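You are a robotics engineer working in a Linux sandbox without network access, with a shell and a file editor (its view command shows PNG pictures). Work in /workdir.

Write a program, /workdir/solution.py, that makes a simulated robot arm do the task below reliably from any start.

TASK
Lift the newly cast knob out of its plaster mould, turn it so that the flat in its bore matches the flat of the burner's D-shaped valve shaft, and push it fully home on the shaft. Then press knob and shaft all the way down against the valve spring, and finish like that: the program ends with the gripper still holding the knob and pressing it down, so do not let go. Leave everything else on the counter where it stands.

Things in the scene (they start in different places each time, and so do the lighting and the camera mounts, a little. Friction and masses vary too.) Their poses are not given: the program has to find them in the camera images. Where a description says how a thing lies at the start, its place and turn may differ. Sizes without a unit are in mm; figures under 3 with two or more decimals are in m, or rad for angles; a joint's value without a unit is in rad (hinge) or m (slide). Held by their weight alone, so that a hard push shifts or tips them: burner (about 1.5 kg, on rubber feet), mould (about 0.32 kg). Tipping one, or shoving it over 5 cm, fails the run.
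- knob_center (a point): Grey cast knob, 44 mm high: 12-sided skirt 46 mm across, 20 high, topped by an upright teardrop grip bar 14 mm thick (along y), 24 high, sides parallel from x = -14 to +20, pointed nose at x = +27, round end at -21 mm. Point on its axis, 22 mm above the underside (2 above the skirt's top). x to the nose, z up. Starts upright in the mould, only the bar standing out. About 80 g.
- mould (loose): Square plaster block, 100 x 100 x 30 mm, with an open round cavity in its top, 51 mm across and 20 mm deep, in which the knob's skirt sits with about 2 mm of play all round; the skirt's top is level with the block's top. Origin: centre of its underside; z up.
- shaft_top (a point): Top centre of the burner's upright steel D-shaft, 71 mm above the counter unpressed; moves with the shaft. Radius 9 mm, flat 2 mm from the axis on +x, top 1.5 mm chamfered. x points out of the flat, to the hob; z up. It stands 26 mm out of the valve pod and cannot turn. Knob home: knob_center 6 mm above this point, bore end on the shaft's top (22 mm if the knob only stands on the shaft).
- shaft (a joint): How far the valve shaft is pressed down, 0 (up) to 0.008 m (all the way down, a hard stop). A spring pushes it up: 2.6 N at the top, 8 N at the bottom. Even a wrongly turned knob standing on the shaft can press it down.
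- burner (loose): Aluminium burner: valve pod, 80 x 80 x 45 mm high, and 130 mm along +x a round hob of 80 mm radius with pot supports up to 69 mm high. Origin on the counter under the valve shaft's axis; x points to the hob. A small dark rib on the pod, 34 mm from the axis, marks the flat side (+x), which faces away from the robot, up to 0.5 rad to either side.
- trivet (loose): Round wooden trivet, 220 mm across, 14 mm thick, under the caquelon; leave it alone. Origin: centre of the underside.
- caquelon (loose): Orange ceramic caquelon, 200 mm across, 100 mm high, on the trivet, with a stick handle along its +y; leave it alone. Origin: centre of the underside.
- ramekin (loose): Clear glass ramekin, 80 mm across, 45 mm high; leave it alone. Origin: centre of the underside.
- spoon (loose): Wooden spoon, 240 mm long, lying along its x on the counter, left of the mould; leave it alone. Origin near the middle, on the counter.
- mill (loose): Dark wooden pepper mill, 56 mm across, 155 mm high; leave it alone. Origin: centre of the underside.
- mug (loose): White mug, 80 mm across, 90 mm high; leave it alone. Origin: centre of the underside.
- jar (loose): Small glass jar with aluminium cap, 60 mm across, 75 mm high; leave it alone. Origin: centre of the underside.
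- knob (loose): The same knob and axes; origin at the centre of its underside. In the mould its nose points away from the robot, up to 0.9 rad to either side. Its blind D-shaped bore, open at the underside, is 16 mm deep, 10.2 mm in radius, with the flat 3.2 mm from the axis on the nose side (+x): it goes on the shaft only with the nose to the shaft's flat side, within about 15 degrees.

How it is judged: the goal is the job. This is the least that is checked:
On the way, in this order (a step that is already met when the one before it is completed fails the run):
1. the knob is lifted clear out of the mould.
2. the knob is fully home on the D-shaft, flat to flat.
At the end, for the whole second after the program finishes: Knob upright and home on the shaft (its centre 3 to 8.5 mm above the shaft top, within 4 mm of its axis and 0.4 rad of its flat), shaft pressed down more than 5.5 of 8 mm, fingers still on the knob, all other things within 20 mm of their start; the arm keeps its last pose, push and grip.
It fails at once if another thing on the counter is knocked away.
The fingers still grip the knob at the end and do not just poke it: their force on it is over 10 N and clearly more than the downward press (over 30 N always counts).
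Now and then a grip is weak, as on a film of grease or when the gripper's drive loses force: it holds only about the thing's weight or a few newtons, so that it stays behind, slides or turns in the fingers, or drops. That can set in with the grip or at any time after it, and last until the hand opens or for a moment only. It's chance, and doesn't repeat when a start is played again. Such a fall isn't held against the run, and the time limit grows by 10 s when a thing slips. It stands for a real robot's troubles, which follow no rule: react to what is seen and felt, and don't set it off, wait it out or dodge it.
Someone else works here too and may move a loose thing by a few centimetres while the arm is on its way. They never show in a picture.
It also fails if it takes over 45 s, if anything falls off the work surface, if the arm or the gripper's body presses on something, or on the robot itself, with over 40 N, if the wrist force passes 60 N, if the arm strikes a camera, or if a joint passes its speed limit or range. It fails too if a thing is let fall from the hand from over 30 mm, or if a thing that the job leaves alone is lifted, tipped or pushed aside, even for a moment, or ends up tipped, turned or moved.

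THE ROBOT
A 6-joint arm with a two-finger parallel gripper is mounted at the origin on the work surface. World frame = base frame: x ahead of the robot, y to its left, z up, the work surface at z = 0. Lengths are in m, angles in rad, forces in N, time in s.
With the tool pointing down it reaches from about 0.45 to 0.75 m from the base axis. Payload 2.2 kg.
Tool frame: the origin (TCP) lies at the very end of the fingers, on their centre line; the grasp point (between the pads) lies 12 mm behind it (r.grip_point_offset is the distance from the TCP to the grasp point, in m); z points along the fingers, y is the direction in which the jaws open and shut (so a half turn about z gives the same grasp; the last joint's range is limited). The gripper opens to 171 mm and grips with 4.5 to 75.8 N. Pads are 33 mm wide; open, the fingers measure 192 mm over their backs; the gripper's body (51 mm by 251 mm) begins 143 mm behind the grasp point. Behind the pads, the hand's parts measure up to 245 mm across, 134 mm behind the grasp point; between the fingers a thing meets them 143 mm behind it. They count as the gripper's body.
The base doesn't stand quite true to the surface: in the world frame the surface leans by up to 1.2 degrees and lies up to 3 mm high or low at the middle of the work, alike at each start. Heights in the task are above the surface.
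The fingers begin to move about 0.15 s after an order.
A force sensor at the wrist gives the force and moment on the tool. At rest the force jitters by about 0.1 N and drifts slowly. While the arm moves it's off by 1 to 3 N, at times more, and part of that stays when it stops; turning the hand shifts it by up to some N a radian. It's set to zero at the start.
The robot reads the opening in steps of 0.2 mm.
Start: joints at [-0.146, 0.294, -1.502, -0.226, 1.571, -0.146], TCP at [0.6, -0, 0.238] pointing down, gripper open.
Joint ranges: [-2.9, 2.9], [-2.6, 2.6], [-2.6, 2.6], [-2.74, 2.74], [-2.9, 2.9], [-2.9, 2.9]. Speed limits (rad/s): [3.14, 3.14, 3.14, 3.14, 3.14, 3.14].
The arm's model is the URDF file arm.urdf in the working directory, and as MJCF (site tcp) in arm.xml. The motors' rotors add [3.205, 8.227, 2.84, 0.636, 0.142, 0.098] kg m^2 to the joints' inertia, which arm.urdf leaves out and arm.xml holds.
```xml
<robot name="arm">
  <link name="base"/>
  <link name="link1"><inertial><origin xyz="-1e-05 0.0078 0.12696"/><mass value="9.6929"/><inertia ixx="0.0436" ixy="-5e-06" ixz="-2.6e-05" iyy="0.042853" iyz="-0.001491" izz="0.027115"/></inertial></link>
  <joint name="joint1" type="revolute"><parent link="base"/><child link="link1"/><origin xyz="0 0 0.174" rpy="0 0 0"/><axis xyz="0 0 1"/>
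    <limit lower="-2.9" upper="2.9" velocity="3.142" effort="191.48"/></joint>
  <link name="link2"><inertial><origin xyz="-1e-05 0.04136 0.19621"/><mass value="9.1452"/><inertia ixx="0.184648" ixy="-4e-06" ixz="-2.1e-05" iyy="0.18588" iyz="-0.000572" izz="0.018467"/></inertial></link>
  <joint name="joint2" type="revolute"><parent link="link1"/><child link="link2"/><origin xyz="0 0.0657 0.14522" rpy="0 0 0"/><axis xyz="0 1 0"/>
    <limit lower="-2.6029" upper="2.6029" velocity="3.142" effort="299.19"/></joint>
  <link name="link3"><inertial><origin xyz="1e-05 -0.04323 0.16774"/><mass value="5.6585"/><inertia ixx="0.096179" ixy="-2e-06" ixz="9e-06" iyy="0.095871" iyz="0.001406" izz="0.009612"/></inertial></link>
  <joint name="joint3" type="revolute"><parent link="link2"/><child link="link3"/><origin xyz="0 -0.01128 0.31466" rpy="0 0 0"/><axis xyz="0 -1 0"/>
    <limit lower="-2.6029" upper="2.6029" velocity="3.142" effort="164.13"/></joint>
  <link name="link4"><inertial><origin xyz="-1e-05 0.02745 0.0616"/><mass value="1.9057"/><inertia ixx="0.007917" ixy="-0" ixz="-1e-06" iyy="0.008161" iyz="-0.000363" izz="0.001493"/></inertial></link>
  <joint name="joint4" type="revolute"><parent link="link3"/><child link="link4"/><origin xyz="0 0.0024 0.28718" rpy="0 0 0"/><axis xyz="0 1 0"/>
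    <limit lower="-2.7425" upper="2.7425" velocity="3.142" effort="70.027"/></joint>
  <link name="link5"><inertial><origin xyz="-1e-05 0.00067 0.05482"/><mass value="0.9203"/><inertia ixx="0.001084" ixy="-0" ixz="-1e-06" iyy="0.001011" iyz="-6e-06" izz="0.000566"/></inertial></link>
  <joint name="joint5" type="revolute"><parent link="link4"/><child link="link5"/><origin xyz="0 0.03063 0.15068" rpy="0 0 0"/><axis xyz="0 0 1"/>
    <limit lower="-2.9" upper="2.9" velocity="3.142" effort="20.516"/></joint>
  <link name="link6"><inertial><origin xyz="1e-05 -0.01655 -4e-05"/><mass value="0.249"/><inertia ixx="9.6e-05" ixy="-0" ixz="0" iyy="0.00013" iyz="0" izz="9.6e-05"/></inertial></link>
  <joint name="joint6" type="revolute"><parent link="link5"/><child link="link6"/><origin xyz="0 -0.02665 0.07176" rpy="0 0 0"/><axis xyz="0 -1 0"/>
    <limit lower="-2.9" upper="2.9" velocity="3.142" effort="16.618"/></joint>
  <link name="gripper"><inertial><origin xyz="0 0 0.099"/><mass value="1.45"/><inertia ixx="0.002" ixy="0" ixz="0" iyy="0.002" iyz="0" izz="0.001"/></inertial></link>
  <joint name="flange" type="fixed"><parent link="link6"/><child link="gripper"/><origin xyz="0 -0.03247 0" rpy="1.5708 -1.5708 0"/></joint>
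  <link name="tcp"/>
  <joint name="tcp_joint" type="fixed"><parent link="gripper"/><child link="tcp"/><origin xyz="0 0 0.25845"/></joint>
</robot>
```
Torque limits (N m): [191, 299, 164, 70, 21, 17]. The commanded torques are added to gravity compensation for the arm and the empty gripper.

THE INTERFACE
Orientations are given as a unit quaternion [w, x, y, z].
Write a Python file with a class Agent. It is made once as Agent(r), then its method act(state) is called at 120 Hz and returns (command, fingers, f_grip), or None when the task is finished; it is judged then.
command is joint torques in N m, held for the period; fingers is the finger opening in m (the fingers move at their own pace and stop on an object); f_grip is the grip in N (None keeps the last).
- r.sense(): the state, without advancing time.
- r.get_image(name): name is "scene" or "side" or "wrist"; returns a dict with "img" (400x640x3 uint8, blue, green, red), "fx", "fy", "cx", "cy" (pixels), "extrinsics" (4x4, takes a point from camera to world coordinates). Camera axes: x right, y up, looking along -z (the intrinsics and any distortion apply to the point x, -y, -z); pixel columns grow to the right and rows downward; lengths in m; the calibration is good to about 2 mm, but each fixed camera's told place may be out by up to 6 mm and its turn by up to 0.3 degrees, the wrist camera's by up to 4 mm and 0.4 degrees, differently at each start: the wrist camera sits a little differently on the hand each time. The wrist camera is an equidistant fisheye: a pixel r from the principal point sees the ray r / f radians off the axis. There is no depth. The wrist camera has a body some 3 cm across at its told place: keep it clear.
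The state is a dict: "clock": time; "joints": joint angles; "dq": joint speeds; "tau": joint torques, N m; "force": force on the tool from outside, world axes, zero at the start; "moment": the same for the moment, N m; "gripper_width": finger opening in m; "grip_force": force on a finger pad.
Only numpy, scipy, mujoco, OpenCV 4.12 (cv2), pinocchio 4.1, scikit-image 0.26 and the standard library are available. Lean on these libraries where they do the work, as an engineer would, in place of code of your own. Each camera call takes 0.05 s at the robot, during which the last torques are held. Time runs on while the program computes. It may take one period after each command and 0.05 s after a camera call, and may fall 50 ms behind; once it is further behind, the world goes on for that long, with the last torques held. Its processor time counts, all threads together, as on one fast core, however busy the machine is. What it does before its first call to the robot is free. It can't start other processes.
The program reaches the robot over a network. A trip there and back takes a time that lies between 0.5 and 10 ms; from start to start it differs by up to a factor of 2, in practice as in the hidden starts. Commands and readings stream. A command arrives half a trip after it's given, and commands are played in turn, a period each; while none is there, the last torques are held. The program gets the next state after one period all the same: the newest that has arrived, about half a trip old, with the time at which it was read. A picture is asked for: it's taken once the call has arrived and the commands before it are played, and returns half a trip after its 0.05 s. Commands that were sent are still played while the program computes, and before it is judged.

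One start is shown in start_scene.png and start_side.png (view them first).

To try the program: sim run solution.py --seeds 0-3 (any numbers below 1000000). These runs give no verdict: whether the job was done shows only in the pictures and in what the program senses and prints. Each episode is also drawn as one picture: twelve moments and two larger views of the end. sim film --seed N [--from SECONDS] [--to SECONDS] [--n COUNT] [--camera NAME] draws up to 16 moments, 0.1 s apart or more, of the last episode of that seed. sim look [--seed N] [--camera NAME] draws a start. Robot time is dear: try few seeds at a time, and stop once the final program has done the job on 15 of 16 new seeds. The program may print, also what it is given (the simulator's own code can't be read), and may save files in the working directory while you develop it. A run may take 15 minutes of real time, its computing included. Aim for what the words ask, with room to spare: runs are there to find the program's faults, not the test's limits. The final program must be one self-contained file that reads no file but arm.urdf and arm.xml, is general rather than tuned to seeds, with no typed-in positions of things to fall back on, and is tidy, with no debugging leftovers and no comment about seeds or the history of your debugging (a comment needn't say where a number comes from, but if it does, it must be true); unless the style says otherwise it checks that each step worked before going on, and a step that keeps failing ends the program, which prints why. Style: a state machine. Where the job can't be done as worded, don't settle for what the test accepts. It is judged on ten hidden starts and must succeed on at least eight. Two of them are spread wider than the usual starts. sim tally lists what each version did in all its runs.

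View /workdir/start_scene.png

View /workdir/start_side.png

```bash
cd /workdir; ls -la; cat arm.xml; sim --help; nproc
```

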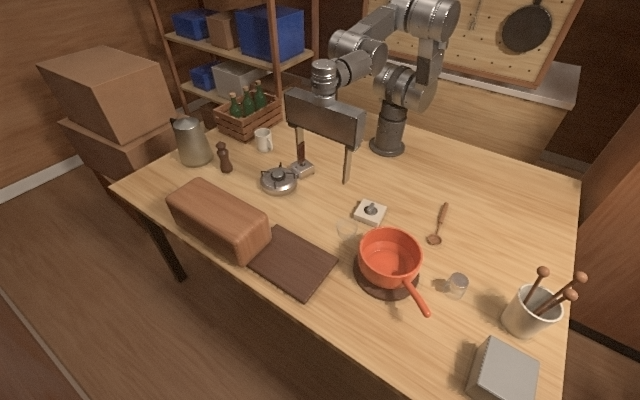

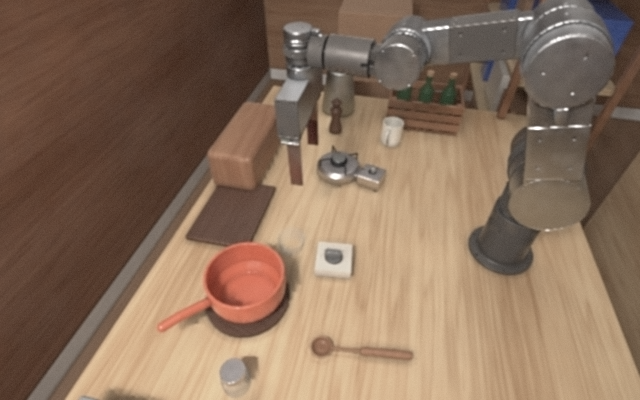

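```text
total 712
drwxr-xr-x  3 agent agent   4096 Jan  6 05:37 .
drwxr-xr-x 23 root  root    4096 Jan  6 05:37 ..
-rw-r--r--  1 agent agent   3069 Jan  1  1970 arm.urdf
-rw-r--r--  1 agent agent   2104 Jan  1  1970 arm.xml
drwxr-xr-x  2 agent agent   4096 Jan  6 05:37 pics
-rw-r--r--  1 agent agent 368131 Jan  1  1970 start_scene.png
-rw-r--r--  1 agent agent 338142 Jan  1  1970 start_side.png
<mujoco model="arm">
  <compiler angle="radian" eulerseq="XYZ"/>
  <worldbody>
    <body name="link1" pos="0 0 0.174" euler="0 0 0">
      <joint name="joint1" axis="0 0 1" range="-2.9 2.9" armature="3.21"/>
      <inertial pos="-1e-05 0.0078 0.12696" mass="9.6929" fullinertia="0.0436 0.042853 0.027115 -5e-06 -2.6e-05 -0.001491"/>
      <body name="link2" pos="0 0.0657 0.14522" euler="0 0 0">
        <joint name="joint2" axis="0 1 0" range="-2.6029 2.6029" armature="8.23"/>
        <inertial pos="-1e-05 0.04136 0.19621" mass="9.1452" fullinertia="0.184648 0.18588 0.018467 -4e-06 -2.1e-05 -0.000572"/>
        <body name="link3" pos="0 -0.01128 0.31466" euler="0 0 0">
          <joint name="joint3" axis="0 -1 0" range="-2.6029 2.6029" armature="2.84"/>
          <inertial pos="1e-05 -0.04323 0.16774" mass="5.6585" fullinertia="0.096179 0.095871 0.009612 -2e-06 9e-06 0.001406"/>
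          <body name="link4" pos="0 0.0024 0.28718" euler="0 0 0">
            <joint name="joint4" axis="0 1 0" range="-2.7425 2.7425" armature="0.636"/>
            <inertial pos="-1e-05 0.02745 0.0616" mass="1.9057" fullinertia="0.007917 0.008161 0.001493 -0 -1e-06 -0.000363"/>
            <body name="link5" pos="0 0.03063 0.15068" euler="0 0 0">
              <joint name="joint5" axis="0 0 1" range="-2.9 2.9" armature="0.142"/>
              <inertial pos="-1e-05 0.00067 0.05482" mass="0.9203" fullinertia="0.001084 0.001011 0.000566 -0 -1e-06 -6e-06"/>
              <body name="link6" pos="0 -0.02665 0.07176" euler="0 0 0">
                <joint name="joint6" axis="0 -1 0" range="-2.9 2.9" armature="0.0983"/>
                <inertial pos="1e-05 -0.01655 -4e-05" mass="0.249" fullinertia="9.6e-05 0.00013 9.6e-05 -0 0 0"/>
                <body name="gripper" pos="0 -0.03247 0" euler="1.5708 -1.5708 0">
                  <inertial pos="0 0 0.099" mass="1.45" diaginertia="0.002 0.002 0.001"/>
                  <site name="tcp" pos="0 0 0.25845"/>
                </body>
              </body>
            </body>
          </body>
        </body>
      </body>
    </body>
  </worldbody>
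</mujoco>usage: sim [-h] {run,look,film,tally} ...

positional arguments:
  {run,look,film,tally}

options:
  -h, --help            show this help message and exit
4
```

```bash
cd /workdir; for c in run look film tally; do sim $c --help; done; ls pics; sim look --seed 0 --camera wrist; sim look --seed 1; python3 -c "import cv2,scipy,mujoco,numpy;print(cv2.__version__,scipy.__version__,mujoco.__version__,numpy.__version__)"
```

```text
usage: sim run [-h] [--seeds SEEDS] [--film] program

positional arguments:
  program

options:
  -h, --help     show this help message and exit
  --seeds SEEDS
  --film
usage: sim look [-h] [--seed SEED] [--camera CAMERA]

options:
  -h, --help       show this help message and exit
  --seed SEED
  --camera CAMERA
usage: sim film [-h] [--seed SEED] [--from START] [--to STOP] [--n N]
                [--camera CAMERA]

options:
  -h, --help       show this help message and exit
  --seed SEED
  --from START
  --to STOP
  --n N
  --camera CAMERA
usage: sim tally [-h] [program]

positional arguments:
  program

options:
  -h, --help  show this help message and exit
picture: /workdir/pics/look_1.png
picture: /workdir/pics/look_2.png
4.12.0 1.16.1 3.10.0 2.3.5
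```

View /workdir/pics/look_1.png

View /workdir/pics/look_2.png

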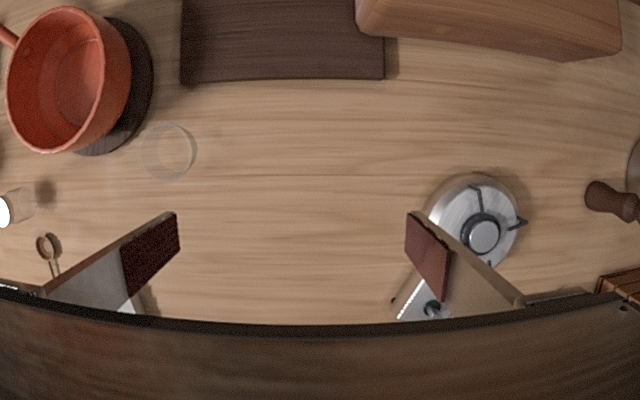

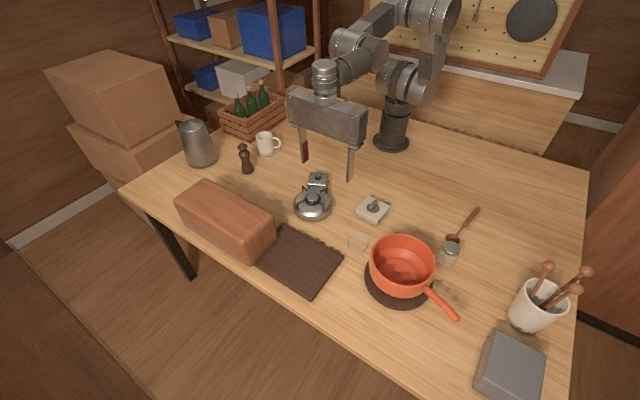

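```bash
cd /workdir; for s in 2 3 4 5 6 7 8 9 10; do sim look --seed $s --camera side; done
python3 -c "
import cv2,numpy as np
I=[cv2.imread(f'pics/look_{i}.png') for i in range(3,12)]
cv2.imwrite('m.png',np.vstack([np.hstack(I[i:i+3]) for i in (0,3,6)]))"
mkdir -p data
cat > probe.py <<'E'
import numpy as np, pickle, pinocchio as pin
class Agent:
    def __init__(s,r):
        s.r=r; s.n=0
        print([a for a in dir(r) if not a.startswith('_')], r.grip_point_offset)
    def act(s,st):
        s.n+=1
        if s.n==1:
            print(st)
            m=pin.buildModelFromUrdf('arm.urdf');d=m.createData()
            pin.framesForwardKinematics(m,d,np.array(st['joints']));T=d.oMf[m.getFrameId('tcp')].homogeneous
            np.set_printoptions(precision=4,suppress=True)
            print(T)
            for c in ('scene','side','wrist'):
                im=s.r.get_image(c); print(c,{k:v for k,v in im.items() if k!='img'})
            print(np.linalg.inv(T)@im['extrinsics'])
        if s.n>5: print(st); return None
        return np.zeros(6),0.17,None
E
sim run probe.py --seeds 0
```

View /workdir/m.png

```text
picture: /workdir/pics/look_3.png
picture: /workdir/pics/look_4.png
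picture: /workdir/pics/look_5.png
picture: /workdir/pics/look_6.png
picture: /workdir/pics/look_7.png
picture: /workdir/pics/look_8.png
picture: /workdir/pics/look_9.png
picture: /workdir/pics/look_10.png
picture: /workdir/pics/look_11.png
seed 0: ran (1.49 s)
  peaks (forces smoothed over 0.04 s; joint_speed as a share of its limit): {'wrist_N': 2.99, 'joint_speed': 0.04}
  printed:
    ['PlanningError', 'get_image', 'grip_point_offset', 'sense'] 0.0115
    {'clock': 0.0, 'joints': array([-0.14614474,  0.30238942, -1.51285918, -0.21982031,  1.57088528,
           -0.14632771]), 'dq': array([ 8.88856846e-04, -5.13946565e-04, -1.79490197e-03, -7.43779532e-04,
           -1.47820204e-03, -5.81786117e-05]), 'tau': array([-5.20688524e-01, -4.40762349e+01,  2.86065386e+01, -6.79422855e+00,
           -4.10179526e-02,  2.41193934e-02]), 'force': array([0., 0., 0.]), 'moment': array([-8.18272223e-05, -1.15133516e-03,  6.96454612e-04]), 'grip_force': 0.0, 'gripper_width': 0.171488}
    [[ 0.9997  0.0001 -0.0244  0.5934]
     [ 0.0002 -1.      0.0037  0.0011]
     [-0.0244 -0.0037 -0.9997  0.2271]
     [ 0.      0.      0.      1.    ]]
    scene {'fx': 304.84916556514105, 'fy': 304.84916556514105, 'cx': 323.23354903593656, 'cy': 197.3289567389314, 'extrinsics': array([[-0.538 , -0.5804,  0.6113,  1.2849],
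           [ 0.8428, -0.3855,  0.3756,  0.427 ],
           [ 0.0176,  0.7173,  0.6966,  0.9009],
           [ 0.    ,  0.    ,  0.    ,  1.    ]])}
    side {'fx': 375.410589392108, 'fy': 375.410589392108, 'cx': 324.9312627686535, 'cy': 201.2833154208213, 'extrinsics': array([[-0.9796,  0.1389, -0.1453,  0.3884],
           [-0.2009, -0.7016,  0.6836,  0.7793],
           [-0.007 ,  0.6989,  0.7152,  0.9071],
           [ 0.    ,  0.    ,  0.    ,  1.    ]])}
    wrist {'fx': 340.4646437351652, 'fy': 340.4646437351652, 'cx': 317.19323457071454, 'cy': 198.75453198500247, 'extrinsics': array([[ 0.0002,  0.9739,  0.2268,  0.6723],
           [-1.    ,  0.0012, -0.0041, -0.0211],
           [-0.0042, -0.2268,  0.9739,  0.4648],
           [ 0.    ,  0.    ,  0.    ,  1.    ]])}
    [[ 0.0001  0.9792  0.203   0.0731]
     [ 1.     -0.0002  0.0005  0.0213]
     [ 0.0005  0.203  -0.9792 -0.2396]
     [ 0.      0.      0.      1.    ]]
    {'clock': 0.1917, 'joints': array([-0.1461,  0.3023, -1.5128, -0.2199,  1.5709, -0.1463]), 'dq': array([ 0.0007, -0.0007, -0.0007, -0.0015, -0.0006, -0.0001]), 'tau': array([ -0.5361, -42.7814,  28.1238,  -6.5998,  -0.0556,  -0.0665]), 'force': array([-0.0559, -0.0232,  0.3055]), 'moment': array([-0.0079,  0.0154,  0.0071]), 'grip_force': 0.0, 'gripper_width': 0.171488}
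seed 0 drawn, picture: /workdir/pics/film_1_0.png
1 run
```

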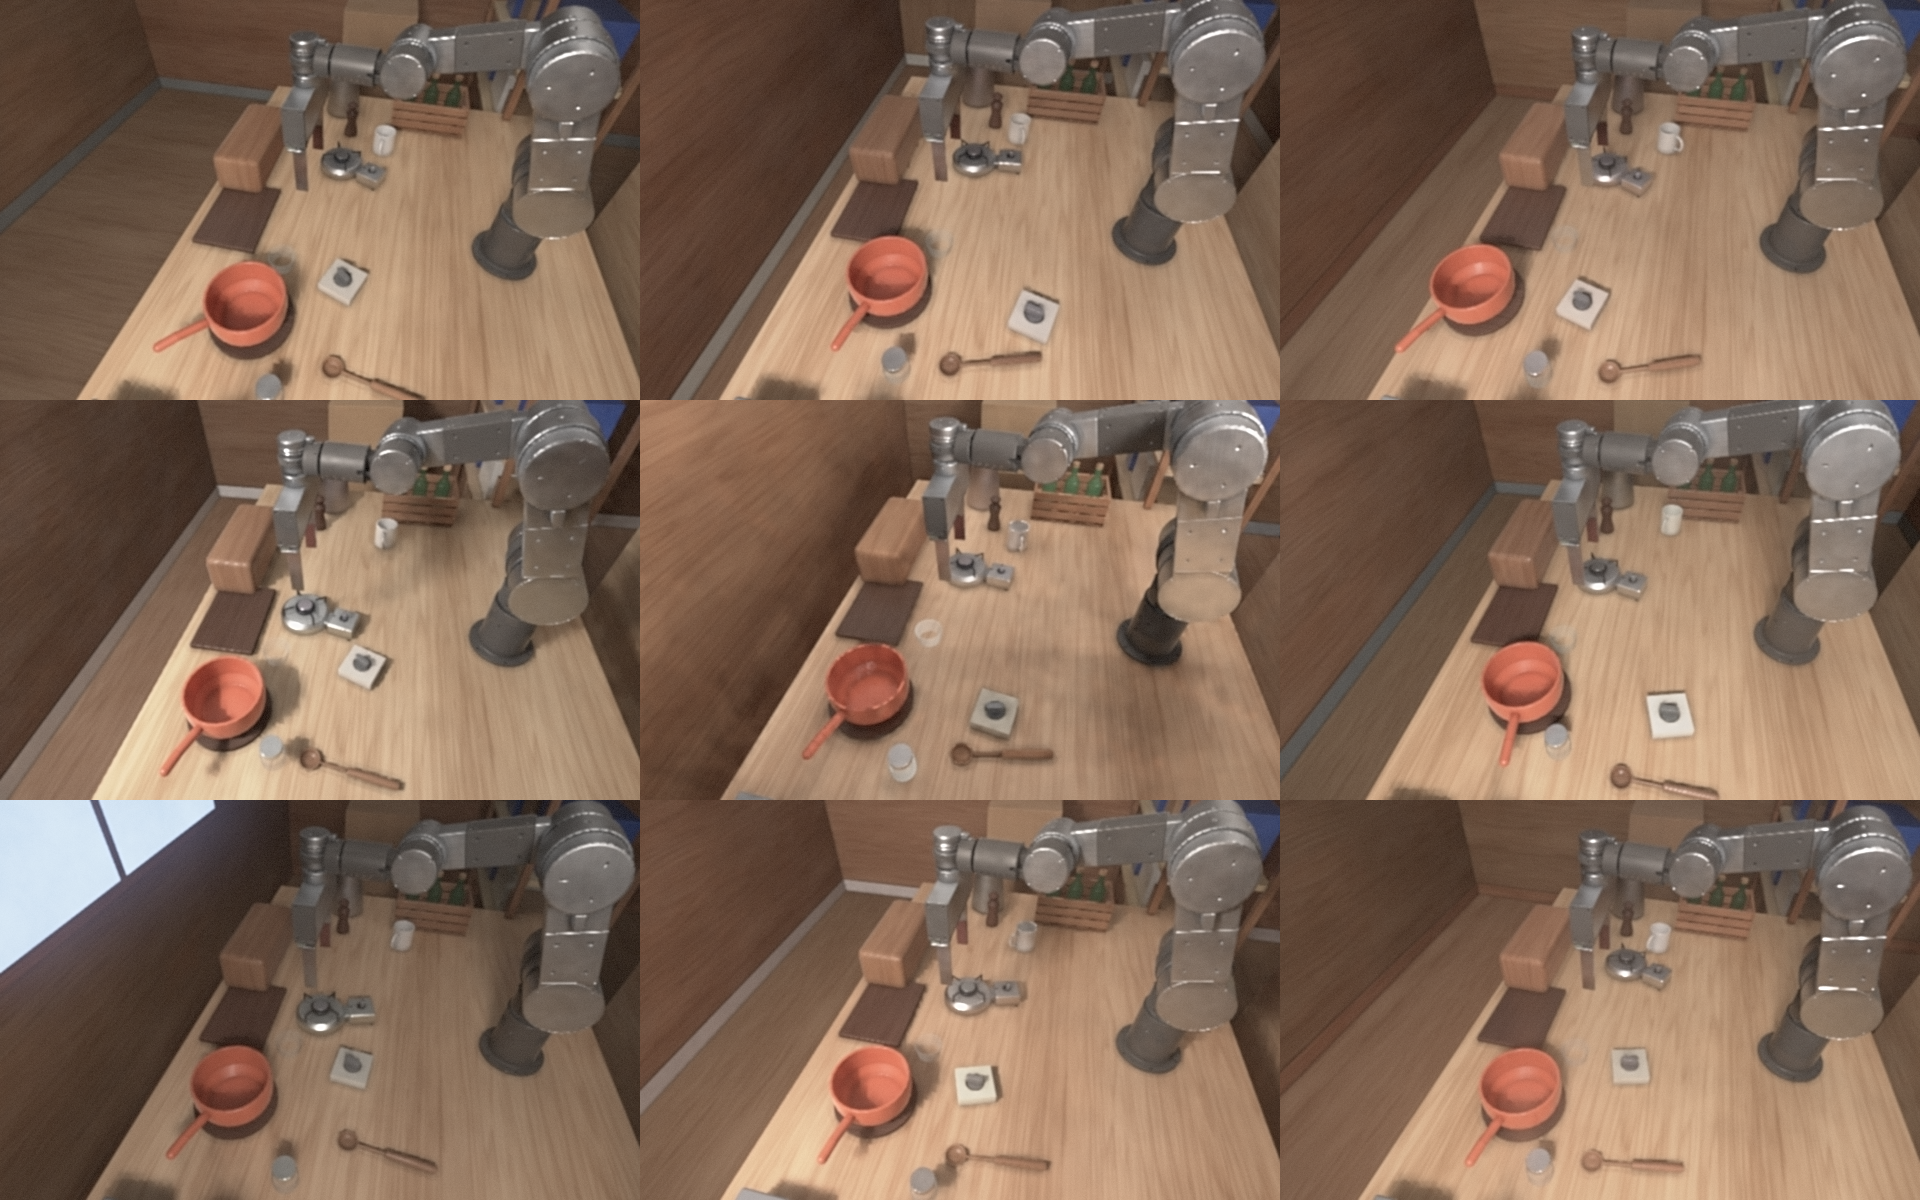

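```bash
cd /workdir; cat > probe.py <<'E'
import numpy as np, pickle, pinocchio as pin, time, os
DT=1/120
def down(yaw):
    c,s=np.cos(yaw),np.sin(yaw); return np.array([[c,s,0],[s,-c,0],[0,0,-1.]])
class Agent:
    def __init__(s,r):
        s.r=r; s.m=pin.buildModelFromUrdf('arm.urdf'); s.m.armature[:]=[3.205,8.227,2.84,.636,.142,.098]; s.m.gravity.setZero()
        s.d=s.m.createData(); s.f=s.m.getFrameId('tcp'); s.g=None; s.log=[]; s.pics=[]; s.w=0.17; s.I=np.zeros(6)
    def fk(s,q):
        pin.framesForwardKinematics(s.m,s.d,q); return s.d.oMf[s.f].homogeneous.copy()
    def ik(s,p,R,q):
        for _ in range(3):
            T=s.fk(q); e=np.r_[p-T[:3,3],pin.log3(R@T[:3,:3].T)]
            q=q+np.linalg.solve(pin.computeFrameJacobian(s.m,s.d,q,s.f,pin.LOCAL_WORLD_ALIGNED),e)
        return q
    def move(s,p,yaw,T):
        T0=s.fk(s.qd); R=down(yaw); w=pin.log3(R@T0[:3,:3].T); n=int(T/DT)
        for i in range(1,n+1):
            u=i/n; u=u**3*(10-15*u+6*u*u)
            s.qd=s.ik(T0[:3,3]+u*(np.array(p)-T0[:3,3]),pin.exp3(u*w)@T0[:3,:3],s.qd); yield
    def wait(s,T):
        for _ in range(int(T/DT)): yield
    def snap(s,n='wrist'):
        im=s.r.get_image(n); im.update(T=s.fk(s.st['joints']),name=n,w=s.st['gripper_width']); s.pics.append(im)
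    def prog(s):
        s.snap('side'); s.snap('scene'); s.w=0.0
        for p,y,w in [((.5,0,.25),0,0),((.5,.2,.13),0,.05),((.5,.2,.08),0.6,.05),((.5,-.05,.13),0,.05),((.5,-.22,.13),0,.05),((.5,-.22,.13),-.6,.05)]:
            s.w=w
            yield from s.move(p,y,1.2); yield from s.wait(.4); s.snap(); yield
        pickle.dump((s.pics,s.log),open(f'data/p{len(os.listdir("data"))}.pk','wb'))
    def act(s,st):
        s.st=st;q=st['joints'];dq=st['dq']
        if s.g is None: s.qd=q.copy(); s.v=np.zeros(6); s.g=s.prog()
        q0=s.qd.copy()
        try: next(s.g)
        except StopIteration: return None
        v=(s.qd-q0)/DT; a=(v-s.v)/DT; s.v=v
        e=q0-q; s.I+=e*DT
        W=22
        tau=pin.rnea(s.m,s.d,q,v,a+W*W*e+1.6*W*(v-dq)+W**3*.15*s.I).copy()
        s.log.append(np.r_[st['clock'],q,dq,q0,v,tau,st['force'],st['moment'],st['gripper_width'],s.fk(q)[:3,3]-s.fk(q0)[:3,3],a,st['tau']])
        return tau,s.w,40
E
sim run probe.py --seeds 5-7
cat > v.py <<'E'
import pickle,cv2,numpy as np
R=[]
for i in range(3):
    P,L=pickle.load(open(f'data/p{i}.pk','rb'))
    R.append(np.vstack([P[k]['img'] for k in (2,3,5,6)]))
cv2.imwrite('m.png',np.hstack(R))
E
python3 v.py; python3 -c "import matplotlib"
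```

View /workdir/m.png

```text
seed 5: ran (11.36 s)
  peaks (forces smoothed over 0.04 s; joint_speed as a share of its limit): {'wrist_N': 2.87, 'joint_speed': 0.3}
seed 6: ran (11.36 s)
  peaks (forces smoothed over 0.04 s; joint_speed as a share of its limit): {'wrist_N': 2.91, 'joint_speed': 0.3}
seed 7: ran (11.35 s)
  peaks (forces smoothed over 0.04 s; joint_speed as a share of its limit): {'wrist_N': 2.89, 'joint_speed': 0.3}
seed 5 drawn, picture: /workdir/pics/film_4_5.png
seed 6 drawn, picture: /workdir/pics/film_4_6.png
seed 7 drawn, picture: /workdir/pics/film_4_7.png
3 run
Traceback (most recent call last):
  File "<string>", line 1, in <module>
    import matplotlib
ModuleNotFoundError: No module named 'matplotlib'
```

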